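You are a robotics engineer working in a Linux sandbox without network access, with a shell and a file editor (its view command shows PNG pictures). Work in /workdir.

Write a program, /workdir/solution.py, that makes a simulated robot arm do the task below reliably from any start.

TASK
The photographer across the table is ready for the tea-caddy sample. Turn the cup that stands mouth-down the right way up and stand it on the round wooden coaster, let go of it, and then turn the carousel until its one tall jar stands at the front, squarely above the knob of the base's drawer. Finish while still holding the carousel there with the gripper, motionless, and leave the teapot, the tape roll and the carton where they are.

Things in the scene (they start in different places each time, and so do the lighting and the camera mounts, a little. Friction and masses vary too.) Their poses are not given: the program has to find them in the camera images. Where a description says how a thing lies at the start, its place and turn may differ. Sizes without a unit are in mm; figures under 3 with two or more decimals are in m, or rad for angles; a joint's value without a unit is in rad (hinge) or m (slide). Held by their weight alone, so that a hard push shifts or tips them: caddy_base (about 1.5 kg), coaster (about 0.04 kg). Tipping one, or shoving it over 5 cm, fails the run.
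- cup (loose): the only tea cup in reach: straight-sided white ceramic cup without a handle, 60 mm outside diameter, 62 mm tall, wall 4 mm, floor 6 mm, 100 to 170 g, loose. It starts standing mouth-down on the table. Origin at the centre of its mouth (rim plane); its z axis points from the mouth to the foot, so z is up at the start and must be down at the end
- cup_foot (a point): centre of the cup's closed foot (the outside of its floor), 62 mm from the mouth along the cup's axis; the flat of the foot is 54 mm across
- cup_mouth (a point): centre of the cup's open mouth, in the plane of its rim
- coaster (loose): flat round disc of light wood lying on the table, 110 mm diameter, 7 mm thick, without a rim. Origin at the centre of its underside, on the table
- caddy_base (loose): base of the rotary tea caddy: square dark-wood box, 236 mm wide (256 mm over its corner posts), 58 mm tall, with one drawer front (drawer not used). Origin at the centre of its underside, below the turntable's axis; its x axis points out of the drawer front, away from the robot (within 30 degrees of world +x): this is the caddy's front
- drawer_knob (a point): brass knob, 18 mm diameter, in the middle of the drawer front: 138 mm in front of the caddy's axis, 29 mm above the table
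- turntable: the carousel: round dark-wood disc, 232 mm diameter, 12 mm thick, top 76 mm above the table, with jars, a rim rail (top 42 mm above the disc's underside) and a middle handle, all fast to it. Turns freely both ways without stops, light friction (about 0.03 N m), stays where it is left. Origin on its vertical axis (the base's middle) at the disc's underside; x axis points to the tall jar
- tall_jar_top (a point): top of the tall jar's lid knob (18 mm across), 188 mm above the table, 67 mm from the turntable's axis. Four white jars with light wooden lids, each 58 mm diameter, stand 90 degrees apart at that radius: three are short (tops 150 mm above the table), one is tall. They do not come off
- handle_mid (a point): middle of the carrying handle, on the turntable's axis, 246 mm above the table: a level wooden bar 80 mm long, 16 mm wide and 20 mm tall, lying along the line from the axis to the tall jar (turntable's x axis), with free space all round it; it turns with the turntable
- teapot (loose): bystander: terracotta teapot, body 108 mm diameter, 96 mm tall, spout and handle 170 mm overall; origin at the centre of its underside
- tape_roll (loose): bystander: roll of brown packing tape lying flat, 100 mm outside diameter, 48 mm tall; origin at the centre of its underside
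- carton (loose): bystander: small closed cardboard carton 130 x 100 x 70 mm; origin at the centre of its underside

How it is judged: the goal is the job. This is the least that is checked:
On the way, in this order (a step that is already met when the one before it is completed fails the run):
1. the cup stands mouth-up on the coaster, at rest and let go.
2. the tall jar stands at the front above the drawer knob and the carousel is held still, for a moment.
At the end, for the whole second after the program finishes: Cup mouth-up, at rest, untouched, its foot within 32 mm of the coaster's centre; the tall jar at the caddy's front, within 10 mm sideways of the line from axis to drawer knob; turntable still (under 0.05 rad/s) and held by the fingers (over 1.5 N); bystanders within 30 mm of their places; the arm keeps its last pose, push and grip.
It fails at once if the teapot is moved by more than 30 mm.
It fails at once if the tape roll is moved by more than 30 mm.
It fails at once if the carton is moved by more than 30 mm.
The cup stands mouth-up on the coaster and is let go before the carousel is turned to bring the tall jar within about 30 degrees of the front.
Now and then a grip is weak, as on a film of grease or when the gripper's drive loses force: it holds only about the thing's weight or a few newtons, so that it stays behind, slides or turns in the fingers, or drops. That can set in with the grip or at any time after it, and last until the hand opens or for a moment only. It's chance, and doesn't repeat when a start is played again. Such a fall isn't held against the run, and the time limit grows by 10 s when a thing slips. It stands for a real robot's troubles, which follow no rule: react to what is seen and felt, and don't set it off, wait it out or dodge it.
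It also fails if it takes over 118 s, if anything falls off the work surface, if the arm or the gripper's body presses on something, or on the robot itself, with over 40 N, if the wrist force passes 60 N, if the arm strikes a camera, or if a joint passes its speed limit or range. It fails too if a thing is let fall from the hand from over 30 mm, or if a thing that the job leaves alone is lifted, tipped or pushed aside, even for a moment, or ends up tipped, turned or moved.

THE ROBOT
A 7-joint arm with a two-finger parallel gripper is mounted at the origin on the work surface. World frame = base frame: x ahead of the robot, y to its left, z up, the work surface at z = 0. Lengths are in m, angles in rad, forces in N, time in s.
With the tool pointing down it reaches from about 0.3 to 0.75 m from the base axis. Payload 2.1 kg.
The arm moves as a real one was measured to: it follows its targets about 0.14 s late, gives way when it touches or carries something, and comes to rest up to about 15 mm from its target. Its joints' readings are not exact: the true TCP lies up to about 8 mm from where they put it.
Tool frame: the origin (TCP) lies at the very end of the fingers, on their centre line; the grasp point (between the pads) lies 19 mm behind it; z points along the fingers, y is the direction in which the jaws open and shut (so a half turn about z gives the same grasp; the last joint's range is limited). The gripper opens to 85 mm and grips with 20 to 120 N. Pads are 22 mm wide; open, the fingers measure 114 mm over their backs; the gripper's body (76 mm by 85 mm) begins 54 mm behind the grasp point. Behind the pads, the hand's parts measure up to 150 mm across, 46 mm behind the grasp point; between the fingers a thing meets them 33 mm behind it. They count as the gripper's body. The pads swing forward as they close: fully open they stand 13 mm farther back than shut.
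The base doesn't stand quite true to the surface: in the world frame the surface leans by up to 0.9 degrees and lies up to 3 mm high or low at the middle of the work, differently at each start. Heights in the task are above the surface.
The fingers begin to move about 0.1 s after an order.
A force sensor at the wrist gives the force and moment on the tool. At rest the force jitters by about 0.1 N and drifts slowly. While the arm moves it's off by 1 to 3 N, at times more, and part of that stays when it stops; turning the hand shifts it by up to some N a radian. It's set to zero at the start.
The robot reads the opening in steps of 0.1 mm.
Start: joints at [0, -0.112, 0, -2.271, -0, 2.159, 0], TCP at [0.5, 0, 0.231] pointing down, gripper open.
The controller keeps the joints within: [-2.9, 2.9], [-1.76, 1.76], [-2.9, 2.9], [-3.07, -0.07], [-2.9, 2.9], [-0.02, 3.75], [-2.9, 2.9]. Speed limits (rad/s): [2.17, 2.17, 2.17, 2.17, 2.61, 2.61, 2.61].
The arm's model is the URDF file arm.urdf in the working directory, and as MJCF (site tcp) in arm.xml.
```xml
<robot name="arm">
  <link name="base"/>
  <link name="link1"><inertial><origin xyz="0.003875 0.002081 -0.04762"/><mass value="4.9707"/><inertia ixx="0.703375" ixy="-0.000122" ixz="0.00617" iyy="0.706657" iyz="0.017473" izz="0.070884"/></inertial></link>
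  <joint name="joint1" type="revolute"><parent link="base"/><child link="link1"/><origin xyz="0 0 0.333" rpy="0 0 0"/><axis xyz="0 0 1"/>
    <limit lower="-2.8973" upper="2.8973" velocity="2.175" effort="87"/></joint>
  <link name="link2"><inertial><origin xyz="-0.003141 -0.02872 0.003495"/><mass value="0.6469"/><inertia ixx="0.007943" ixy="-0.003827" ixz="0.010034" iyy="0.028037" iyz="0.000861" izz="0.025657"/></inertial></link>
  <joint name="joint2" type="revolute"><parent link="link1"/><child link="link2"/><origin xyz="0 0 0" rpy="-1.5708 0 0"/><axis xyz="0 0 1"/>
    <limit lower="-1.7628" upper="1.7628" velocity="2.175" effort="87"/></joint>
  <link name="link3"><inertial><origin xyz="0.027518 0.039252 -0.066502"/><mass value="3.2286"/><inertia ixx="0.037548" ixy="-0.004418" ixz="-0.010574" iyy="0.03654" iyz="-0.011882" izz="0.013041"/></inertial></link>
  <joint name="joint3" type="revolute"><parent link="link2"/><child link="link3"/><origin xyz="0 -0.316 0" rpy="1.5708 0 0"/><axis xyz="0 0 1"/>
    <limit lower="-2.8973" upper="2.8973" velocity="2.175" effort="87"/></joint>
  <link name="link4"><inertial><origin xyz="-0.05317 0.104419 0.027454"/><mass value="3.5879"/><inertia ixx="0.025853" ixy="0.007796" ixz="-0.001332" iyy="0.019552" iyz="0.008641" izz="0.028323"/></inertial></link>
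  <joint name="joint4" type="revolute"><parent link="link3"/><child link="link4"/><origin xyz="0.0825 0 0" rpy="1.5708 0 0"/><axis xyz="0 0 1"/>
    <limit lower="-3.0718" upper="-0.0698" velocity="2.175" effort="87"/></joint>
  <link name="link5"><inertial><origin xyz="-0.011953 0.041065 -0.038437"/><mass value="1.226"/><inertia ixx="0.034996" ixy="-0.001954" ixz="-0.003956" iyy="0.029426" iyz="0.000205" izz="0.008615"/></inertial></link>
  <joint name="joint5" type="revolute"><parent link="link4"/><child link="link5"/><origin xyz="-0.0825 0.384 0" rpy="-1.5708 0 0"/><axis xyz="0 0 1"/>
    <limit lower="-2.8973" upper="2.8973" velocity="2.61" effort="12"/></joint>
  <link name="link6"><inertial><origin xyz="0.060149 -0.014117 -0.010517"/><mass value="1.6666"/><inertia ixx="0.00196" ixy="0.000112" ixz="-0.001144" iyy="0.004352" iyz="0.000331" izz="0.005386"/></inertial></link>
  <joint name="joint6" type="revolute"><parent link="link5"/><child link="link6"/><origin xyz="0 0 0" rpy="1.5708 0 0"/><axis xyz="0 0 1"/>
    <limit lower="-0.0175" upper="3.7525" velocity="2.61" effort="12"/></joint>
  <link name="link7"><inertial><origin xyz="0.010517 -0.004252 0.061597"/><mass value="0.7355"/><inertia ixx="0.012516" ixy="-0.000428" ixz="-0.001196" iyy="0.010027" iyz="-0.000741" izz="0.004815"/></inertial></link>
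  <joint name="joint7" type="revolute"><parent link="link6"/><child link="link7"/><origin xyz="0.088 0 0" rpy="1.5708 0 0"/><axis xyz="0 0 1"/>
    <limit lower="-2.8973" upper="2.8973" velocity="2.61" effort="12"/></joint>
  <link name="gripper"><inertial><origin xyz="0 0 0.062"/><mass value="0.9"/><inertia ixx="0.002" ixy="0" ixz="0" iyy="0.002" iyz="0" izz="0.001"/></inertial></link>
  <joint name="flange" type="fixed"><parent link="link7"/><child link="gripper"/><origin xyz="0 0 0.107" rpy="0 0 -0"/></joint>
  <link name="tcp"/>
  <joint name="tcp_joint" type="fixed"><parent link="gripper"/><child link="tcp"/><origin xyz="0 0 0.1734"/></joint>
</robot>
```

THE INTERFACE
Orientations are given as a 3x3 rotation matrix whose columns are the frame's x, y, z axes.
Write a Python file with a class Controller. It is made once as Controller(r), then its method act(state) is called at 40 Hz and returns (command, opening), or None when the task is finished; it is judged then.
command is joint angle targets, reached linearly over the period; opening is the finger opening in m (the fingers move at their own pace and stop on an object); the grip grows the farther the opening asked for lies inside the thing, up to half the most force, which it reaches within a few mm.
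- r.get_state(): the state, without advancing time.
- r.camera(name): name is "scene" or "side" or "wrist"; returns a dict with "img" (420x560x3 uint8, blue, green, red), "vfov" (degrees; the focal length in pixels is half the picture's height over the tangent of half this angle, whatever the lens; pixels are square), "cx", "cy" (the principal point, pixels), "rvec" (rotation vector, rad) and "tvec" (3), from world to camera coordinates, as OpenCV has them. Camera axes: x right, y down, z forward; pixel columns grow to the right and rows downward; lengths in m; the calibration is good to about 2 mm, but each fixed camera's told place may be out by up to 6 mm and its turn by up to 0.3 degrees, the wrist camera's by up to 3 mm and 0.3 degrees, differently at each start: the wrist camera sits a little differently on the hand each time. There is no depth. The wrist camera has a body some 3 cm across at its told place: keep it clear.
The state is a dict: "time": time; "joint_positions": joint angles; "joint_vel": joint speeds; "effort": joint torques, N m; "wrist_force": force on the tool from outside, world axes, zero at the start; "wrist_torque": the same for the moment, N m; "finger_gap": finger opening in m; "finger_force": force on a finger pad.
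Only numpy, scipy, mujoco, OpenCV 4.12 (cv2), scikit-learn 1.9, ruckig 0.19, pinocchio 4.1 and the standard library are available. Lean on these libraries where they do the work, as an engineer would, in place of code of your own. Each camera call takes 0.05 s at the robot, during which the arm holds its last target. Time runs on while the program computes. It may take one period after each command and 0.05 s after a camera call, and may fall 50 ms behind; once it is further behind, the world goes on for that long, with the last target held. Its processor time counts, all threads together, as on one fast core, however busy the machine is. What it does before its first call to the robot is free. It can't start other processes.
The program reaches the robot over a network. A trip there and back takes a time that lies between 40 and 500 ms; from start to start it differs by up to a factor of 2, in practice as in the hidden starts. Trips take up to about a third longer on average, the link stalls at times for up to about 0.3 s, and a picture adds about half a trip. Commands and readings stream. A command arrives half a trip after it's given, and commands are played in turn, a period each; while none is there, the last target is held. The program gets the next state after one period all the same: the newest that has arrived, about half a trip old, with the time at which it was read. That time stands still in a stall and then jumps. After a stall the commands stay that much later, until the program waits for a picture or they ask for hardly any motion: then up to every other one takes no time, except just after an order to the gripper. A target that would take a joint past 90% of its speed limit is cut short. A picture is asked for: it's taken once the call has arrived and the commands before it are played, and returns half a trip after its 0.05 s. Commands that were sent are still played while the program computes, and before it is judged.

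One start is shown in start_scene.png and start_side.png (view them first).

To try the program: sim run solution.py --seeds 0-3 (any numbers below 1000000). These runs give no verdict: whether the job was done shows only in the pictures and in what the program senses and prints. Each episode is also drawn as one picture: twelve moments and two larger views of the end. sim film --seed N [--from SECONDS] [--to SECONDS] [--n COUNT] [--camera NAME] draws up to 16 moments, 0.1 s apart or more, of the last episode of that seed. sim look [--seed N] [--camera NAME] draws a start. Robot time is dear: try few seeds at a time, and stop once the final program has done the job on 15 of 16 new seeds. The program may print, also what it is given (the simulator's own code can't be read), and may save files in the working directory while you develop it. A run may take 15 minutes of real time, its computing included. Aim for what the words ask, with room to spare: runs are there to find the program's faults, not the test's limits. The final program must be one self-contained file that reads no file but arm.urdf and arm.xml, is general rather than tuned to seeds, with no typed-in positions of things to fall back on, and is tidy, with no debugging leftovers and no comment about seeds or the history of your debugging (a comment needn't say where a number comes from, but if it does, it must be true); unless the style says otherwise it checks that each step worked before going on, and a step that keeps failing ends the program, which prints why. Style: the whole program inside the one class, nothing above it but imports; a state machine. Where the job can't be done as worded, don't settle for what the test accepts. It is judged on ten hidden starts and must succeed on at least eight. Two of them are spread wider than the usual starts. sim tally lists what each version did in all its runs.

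View /workdir/start_scene.png

View /workdir/start_side.png

```bash
cd /workdir; ls -la; cat arm.xml; sim --help; nproc; python -V
```

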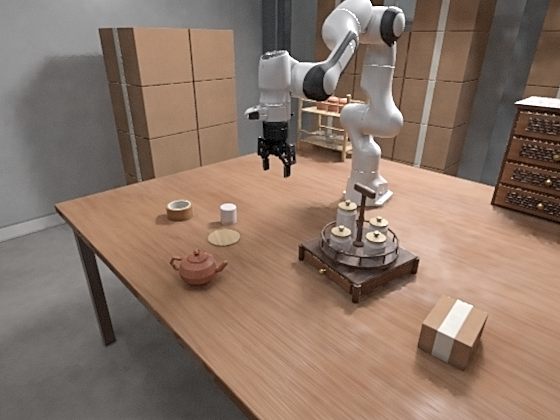

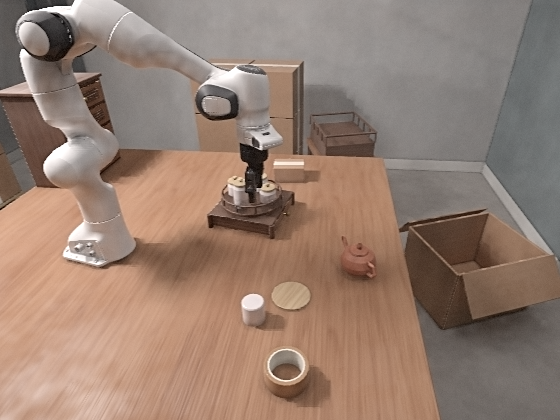

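```text
total 656
drwxr-xr-x  3 agent agent   4096 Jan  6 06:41 .
drwxr-xr-x 23 root  root    4096 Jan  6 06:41 ..
-rw-r--r--  1 agent agent   3563 Jan  1  1970 arm.urdf
-rw-r--r--  1 agent agent   2529 Jan  1  1970 arm.xml
drwxr-xr-x  2 agent agent   4096 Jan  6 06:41 pics
-rw-r--r--  1 agent agent 336977 Jan  1  1970 start_scene.png
-rw-r--r--  1 agent agent 310015 Jan  1  1970 start_side.png
<mujoco model="arm">
  <compiler angle="radian" eulerseq="XYZ"/>
  <worldbody>
    <body name="link1" pos="0 0 0.333" euler="0 0 0">
      <joint name="joint1" axis="0 0 1" range="-2.8973 2.8973" armature="0.22"/>
      <inertial pos="0.003875 0.002081 -0.04762" mass="4.9707" fullinertia="0.703375 0.706657 0.070884 -0.000122 0.00617 0.017473"/>
      <body name="link2" pos="0 0 0" euler="-1.5708 0 0">
        <joint name="joint2" axis="0 0 1" range="-1.7628 1.7628" armature="0.194"/>
        <inertial pos="-0.003141 -0.02872 0.003495" mass="0.6469" fullinertia="0.007943 0.028037 0.025657 -0.003827 0.010034 0.000861"/>
        <body name="link3" pos="0 -0.316 0" euler="1.5708 0 0">
          <joint name="joint3" axis="0 0 1" range="-2.8973 2.8973" armature="0.172"/>
          <inertial pos="0.027518 0.039252 -0.066502" mass="3.2286" fullinertia="0.037548 0.03654 0.013041 -0.004418 -0.010574 -0.011882"/>
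          <body name="link4" pos="0.0825 0 0" euler="1.5708 0 0">
            <joint name="joint4" axis="0 0 1" range="-3.0718 -0.0698" armature="0.162"/>
            <inertial pos="-0.05317 0.104419 0.027454" mass="3.5879" fullinertia="0.025853 0.019552 0.028323 0.007796 -0.001332 0.008641"/>
            <body name="link5" pos="-0.0825 0.384 0" euler="-1.5708 0 0">
              <joint name="joint5" axis="0 0 1" range="-2.8973 2.8973" armature="0.018"/>
              <inertial pos="-0.011953 0.041065 -0.038437" mass="1.226" fullinertia="0.034996 0.029426 0.008615 -0.001954 -0.003956 0.000205"/>
              <body name="link6" pos="0 0 0" euler="1.5708 0 0">
                <joint name="joint6" axis="0 0 1" range="-0.0175 3.7525" armature="0.047"/>
                <inertial pos="0.060149 -0.014117 -0.010517" mass="1.6666" fullinertia="0.00196 0.004352 0.005386 0.000112 -0.001144 0.000331"/>
                <body name="link7" pos="0.088 0 0" euler="1.5708 0 0">
                  <joint name="joint7" axis="0 0 1" range="-2.8973 2.8973" armature="0.038"/>
                  <inertial pos="0.010517 -0.004252 0.061597" mass="0.7355" fullinertia="0.012516 0.010027 0.004815 -0.000428 -0.001196 -0.000741"/>
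                  <body name="gripper" pos="0 0 0.107" euler="0 0 -0">
                    <inertial pos="0 0 0.062" mass="0.9" diaginertia="0.002 0.002 0.001"/>
                    <site name="tcp" pos="0 0 0.1734"/>
                  </body>
                </body>
              </body>
            </body>
          </body>
        </body>
      </body>
    </body>
  </worldbody>
</mujoco>usage: sim [-h] {run,look,film,tally} ...

positional arguments:
  {run,look,film,tally}

options:
  -h, --help            show this help message and exit
4
Python 3.13.15
```

```bash
cd /workdir; for c in run look film tally; do sim $c --help; done; ls pics; sim look --seed 1; sim look --seed 1 --camera wrist; ls pics
```

```text
usage: sim run [-h] [--seeds SEEDS] [--film] program

positional arguments:
  program

options:
  -h, --help     show this help message and exit
  --seeds SEEDS
  --film
usage: sim look [-h] [--seed SEED] [--camera CAMERA]

options:
  -h, --help       show this help message and exit
  --seed SEED
  --camera CAMERA
usage: sim film [-h] [--seed SEED] [--from START] [--to STOP] [--n N]
                [--camera CAMERA]

options:
  -h, --help       show this help message and exit
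  --seed SEED
  --from START
  --to STOP
  --n N
  --camera CAMERA
usage: sim tally [-h] [program]

positional arguments:
  program

options:
  -h, --help  show this help message and exit
picture: /workdir/pics/look_1.png
picture: /workdir/pics/look_2.png
look_1.png
look_2.png
```

View /workdir/pics/look_1.png

View /workdir/pics/look_2.png

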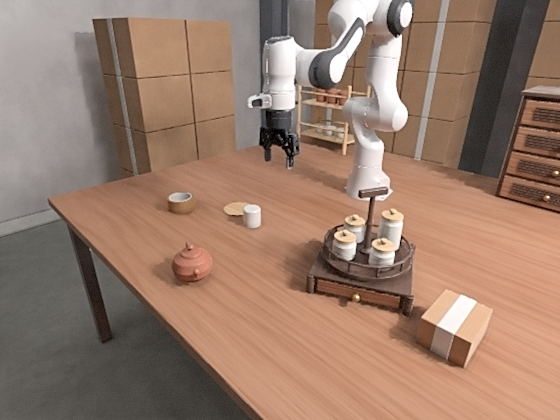

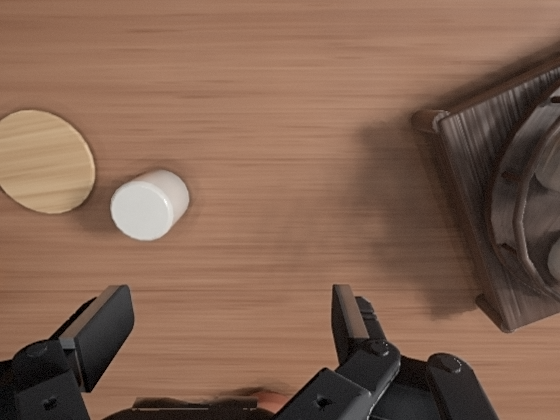

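```bash
cd /workdir; mkdir -p dev/looks; for s in 0 2 3 4 5 6 7 8 9 10 11 12; do for c in scene side wrist; do p=$(sim look --seed $s --camera $c | sed 's/picture: //'); mv $p dev/looks/${s}_$c.png; done; done
python - <<'E'
import cv2,numpy as np
S=[0,2,3,4,5,6,7,8,9,10,11,12]
for c in ['scene','side','wrist']:
    im=[cv2.imread(f'dev/looks/{s}_{c}.png') for s in S]
    cv2.imwrite(f'dev/m_{c}.png',np.vstack([np.hstack(im[i*3:i*3+3]) for i in range(4)]))
E
```

View /workdir/dev/m_scene.png

View /workdir/dev/m_side.png

View /workdir/dev/m_wrist.png

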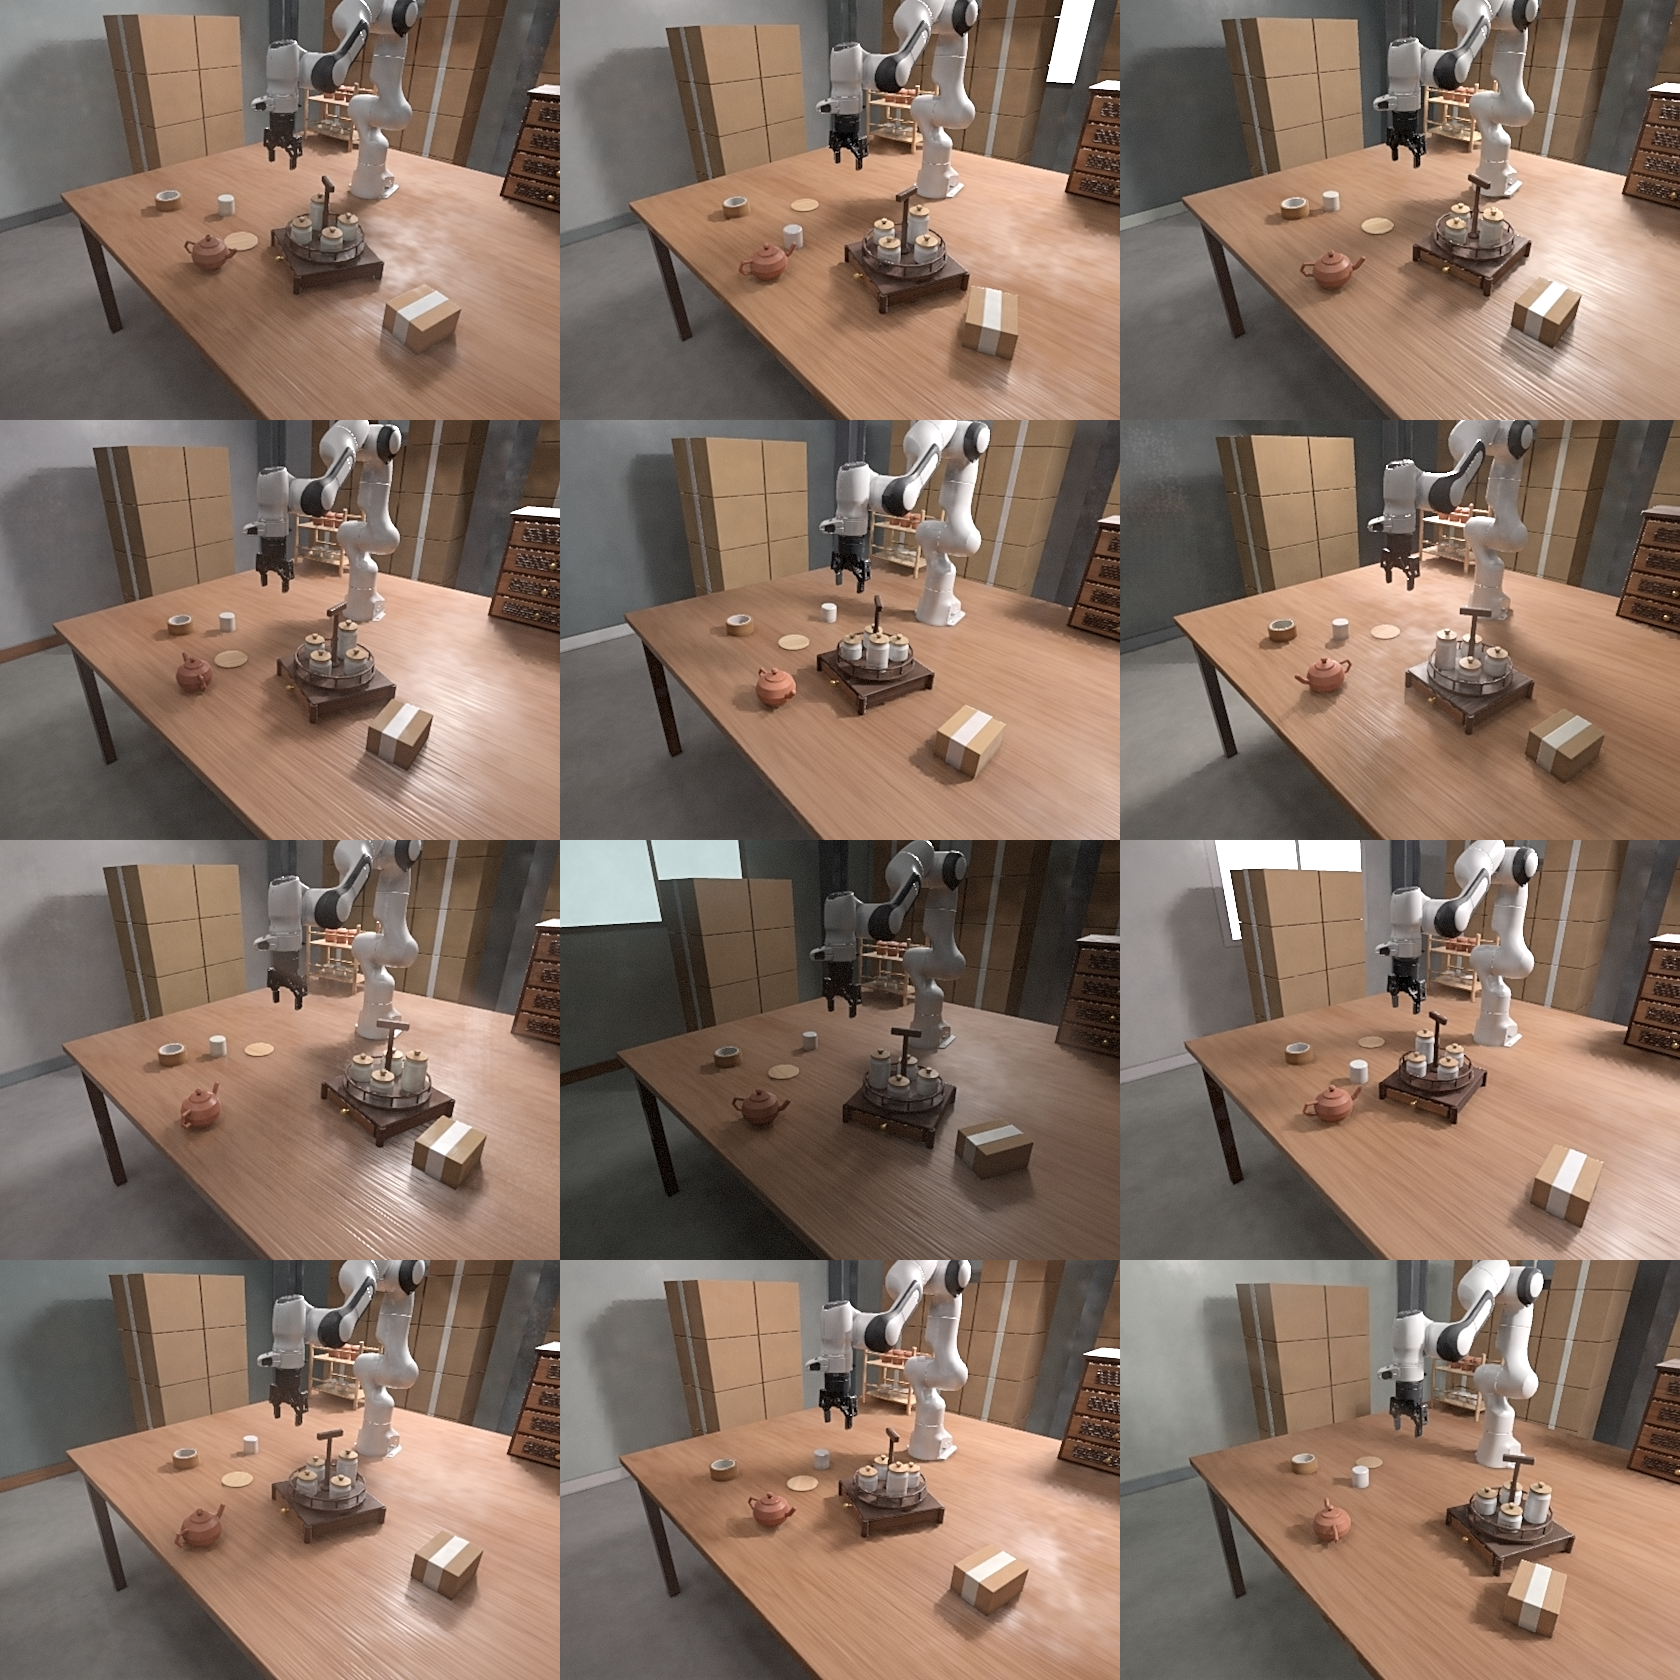

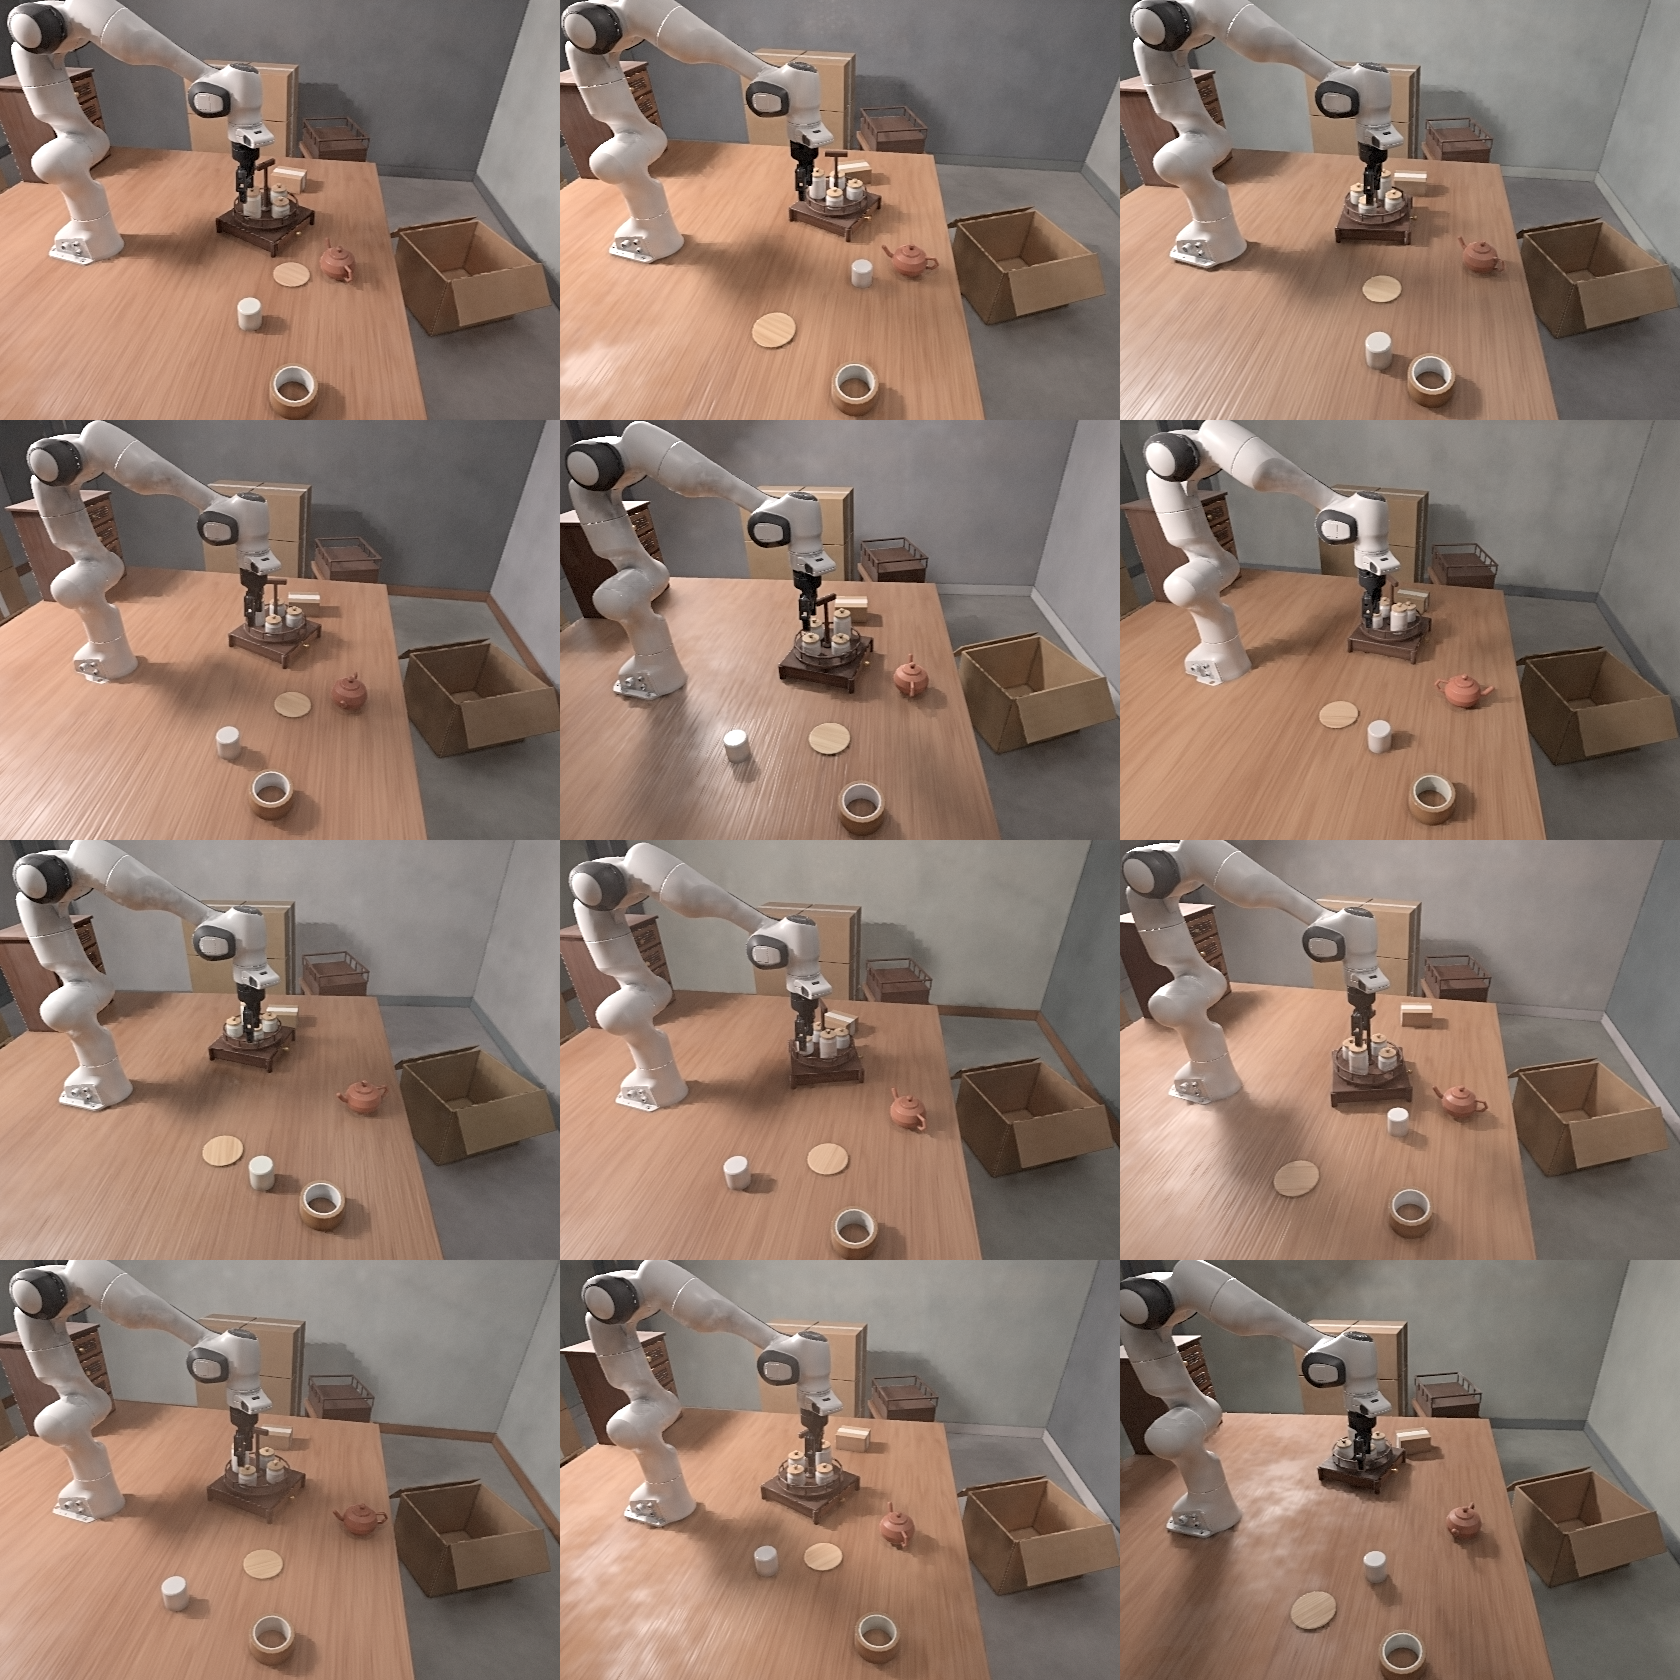

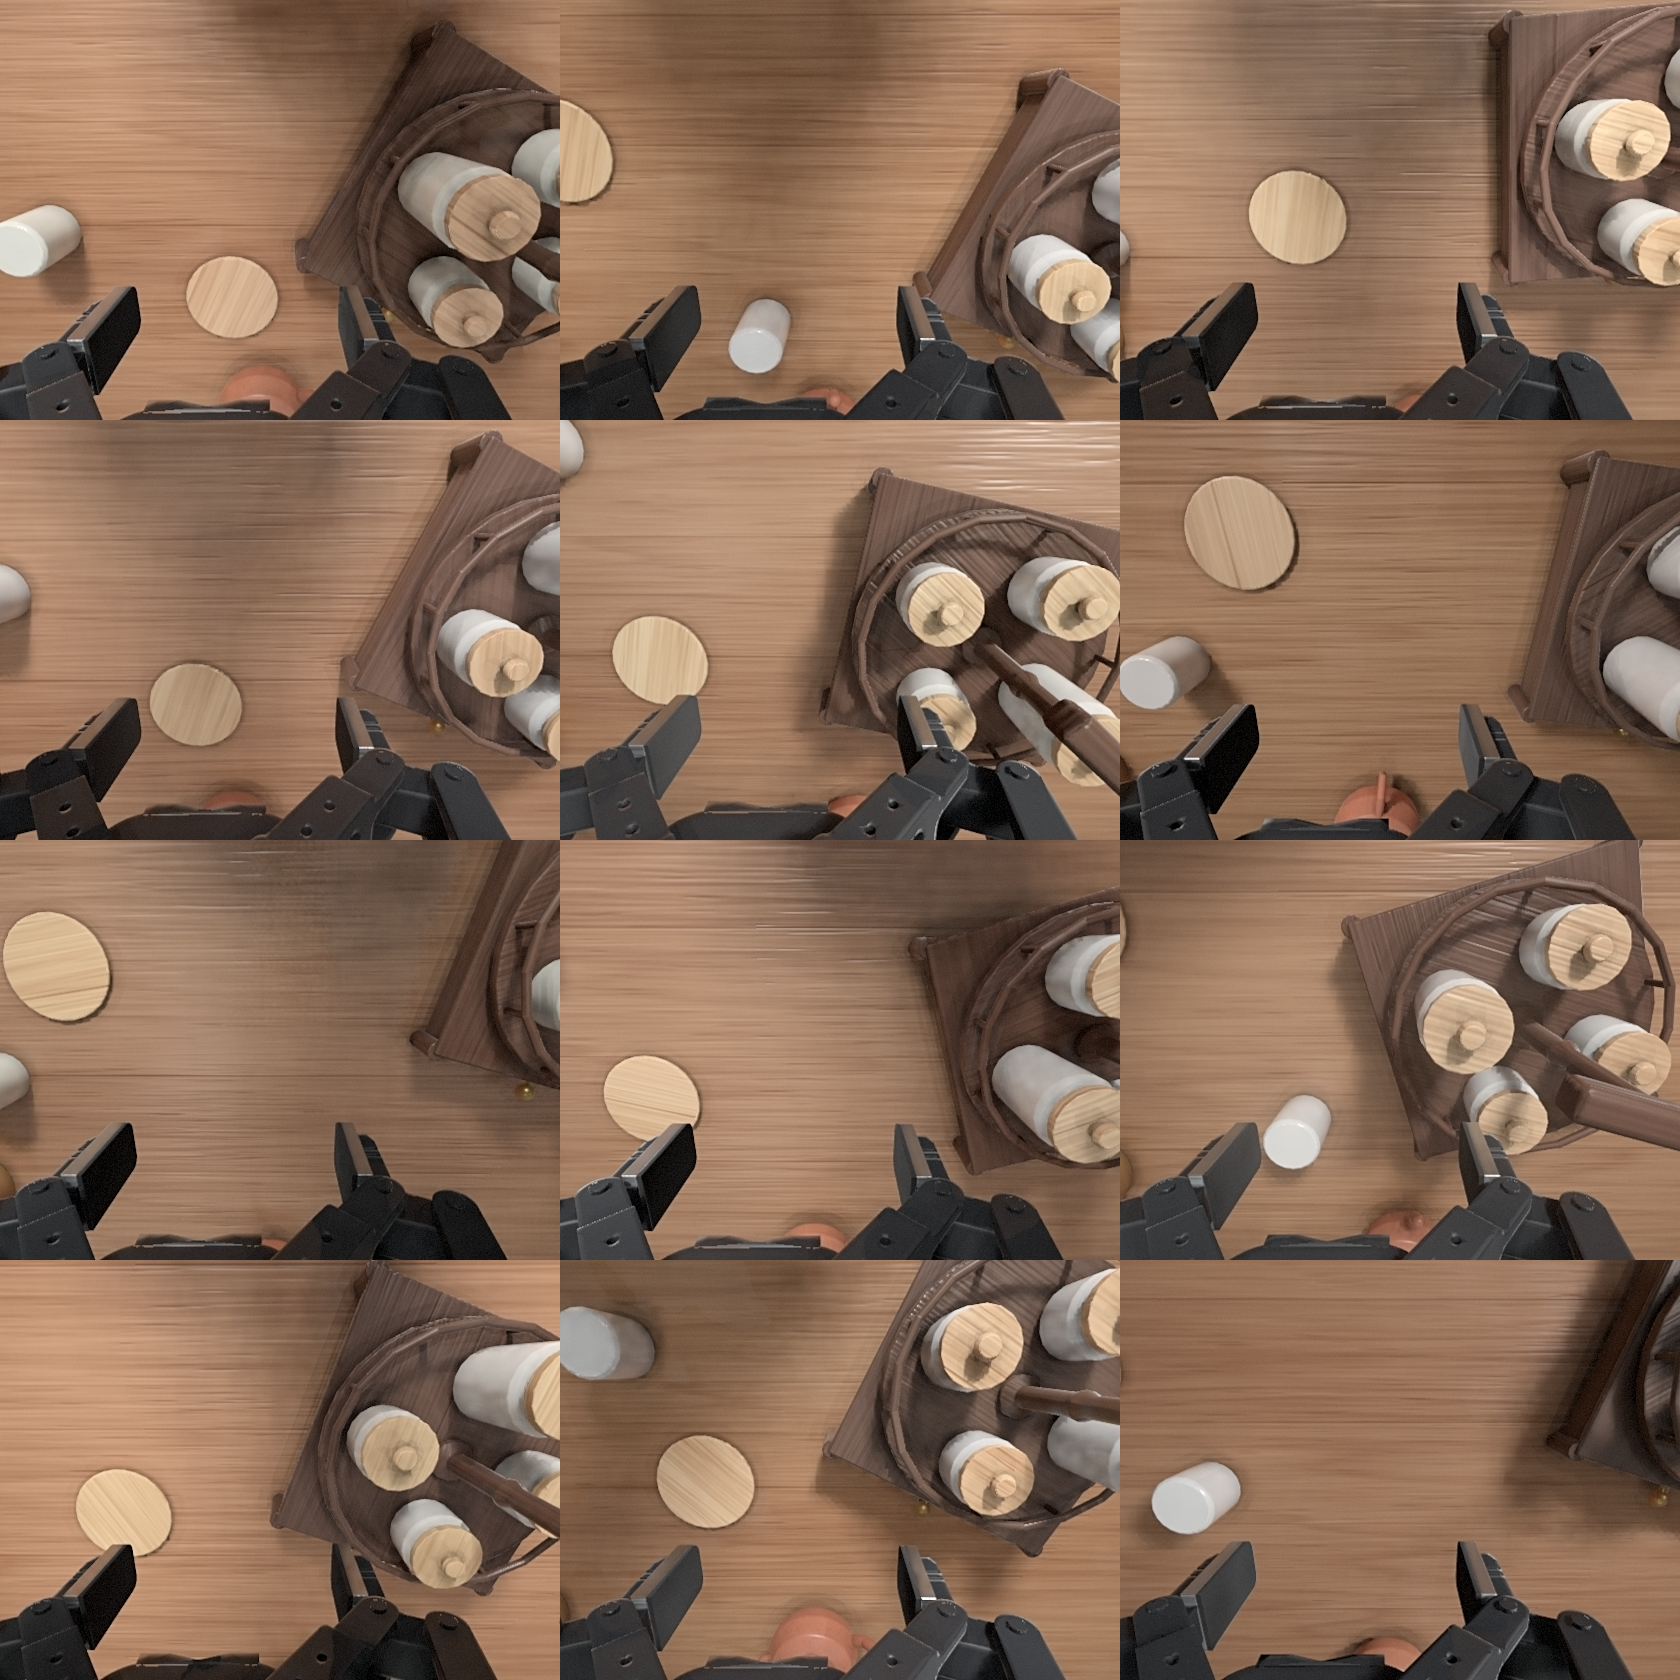

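```bash
cd /workdir; mkdir -p dev/data; cat > dev/probe1.py <<'E'
import numpy as np, mujoco, pickle, time, os
from scipy.spatial.transform import Rotation as Ro
class Controller:
    def __init__(s,r):
        s.r=r; s.m=mujoco.MjModel.from_xml_path('arm.xml'); s.d=mujoco.MjData(s.m)
        s.log=[]; s.pics=[]; s.st=r.get_state(); s.q=np.array(s.st['joint_positions']); s.g=.085; s.gen=s.run(); s.n=0
    def fk(s,q):
        s.d.qpos[:]=q; mujoco.mj_kinematics(s.m,s.d); mujoco.mj_comPos(s.m,s.d)
        return s.d.site_xpos[0].copy(), s.d.site_xmat[0].reshape(3,3).copy()
    def ik(s,p,R,q):
        q=q.copy(); J=np.zeros((6,7))
        for i in range(100):
            a,A=s.fk(q); mujoco.mj_jacSite(s.m,s.d,J[:3],J[3:],0)
            e=np.r_[p-a,Ro.from_matrix(R@A.T).as_rotvec()]
            if np.linalg.norm(e)<1e-5: break
            dq=J.T@np.linalg.solve(J@J.T+1e-4*np.eye(6),e); q+=dq*min(1,.2/abs(dq).max())
        return q
    def go(s,p,yaw,tilt,T,w=1.):
        R=Ro.from_euler('z',yaw).as_matrix()@np.diag([1,-1,-1.])@Ro.from_euler('y',tilt).as_matrix()
        p0,R0=s.fk(s.q); rv=Ro.from_matrix(R@R0.T).as_rotvec(); n=int(T*40)
        for i in range(1,n+1):
            u=i/n; u=u**3*(10-15*u+6*u*u)
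            s.q=s.ik(p0+u*(np.array(p)-p0),Ro.from_rotvec(u*rv).as_matrix()@R0,s.q); yield
        for i in range(int(w*40)): yield
    def pic(s,*names):
        for n in names:
            t=s.r.get_state()['time']; c=s.r.camera(n); st=s.r.get_state(); s.pics.append((n,c,st,s.q.copy())); print(n,t,st['time'])
    def run(s):
        s.pic('scene','side','wrist'); yield
        yield from s.go([.5,0,.45],0,0,1.5); s.pic('wrist')
        yield from s.go([.45,-.15,.45],0,0,1.2); s.pic('wrist','scene','side')
        yield from s.go([.5,.2,.42],0,0,1.5); s.pic('wrist')
        yield from s.go([.5,.2,.42],1.5,0,1.5); s.pic('wrist')
        yield from s.go([.45,-.2,.35],0,0,2); s.pic('wrist')
        s.g=.06
        yield from s.go([.45,-.2,.2],0,0,1.5); s.pic('wrist')
        s.g=.0
        yield from s.go([.45,-.2,.18],0,0,1.5); s.pic('wrist')
        s.g=.085
        yield from s.go([.45,-.2,.20],0,0,1.5)
        yield from s.go([.455,-.2,.20],0,0,.3)
        yield from s.go([.455,-.195,.20],0,0,.3)
        yield from s.go([.45,-.2,.2],0,-.78,2); s.pic('wrist','side')
        yield from s.go([.45,-.2,.2],0,.5,2.5); s.pic('wrist','side')
        pickle.dump((s.log,s.pics),open('dev/data/probe1.pkl','wb'))
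    def act(s,st):
        s.st=st
        try: next(s.gen)
        except StopIteration: return None
        s.log.append((st,s.q.copy(),s.g,len(s.pics)))
        return s.q.copy(),s.g
E
time sim run dev/probe1.py --seeds 1
```

```text
seed 1: ran (35.34 s)
  peaks (forces smoothed over 0.04 s; joint_speed as a share of its limit): {'wrist_N': 1.85, 'joint_speed': 0.69}
  printed:
    scene 0.0 0.2083
    side 0.2083 0.475
    wrist 0.475 0.75
    wrist 3.3167 3.5917
    wrist 5.8083 6.0917
    scene 6.0917 6.3917
    side 6.3917 6.6917
    wrist 9.2 9.5
    wrist 11.9833 12.2917
    wrist 15.3 15.625
    wrist 18.1083 18.4083
    wrist 20.9167 21.2167
    wrist 29.3167 29.575
    side 29.575 29.875
    wrist 33.3417 33.675
    side 33.675 33.9667
seed 1 drawn, picture: /workdir/pics/film_1_1.png
1 run

real	1m29.055s
user	0m0.053s
sys	0m0.022s
```

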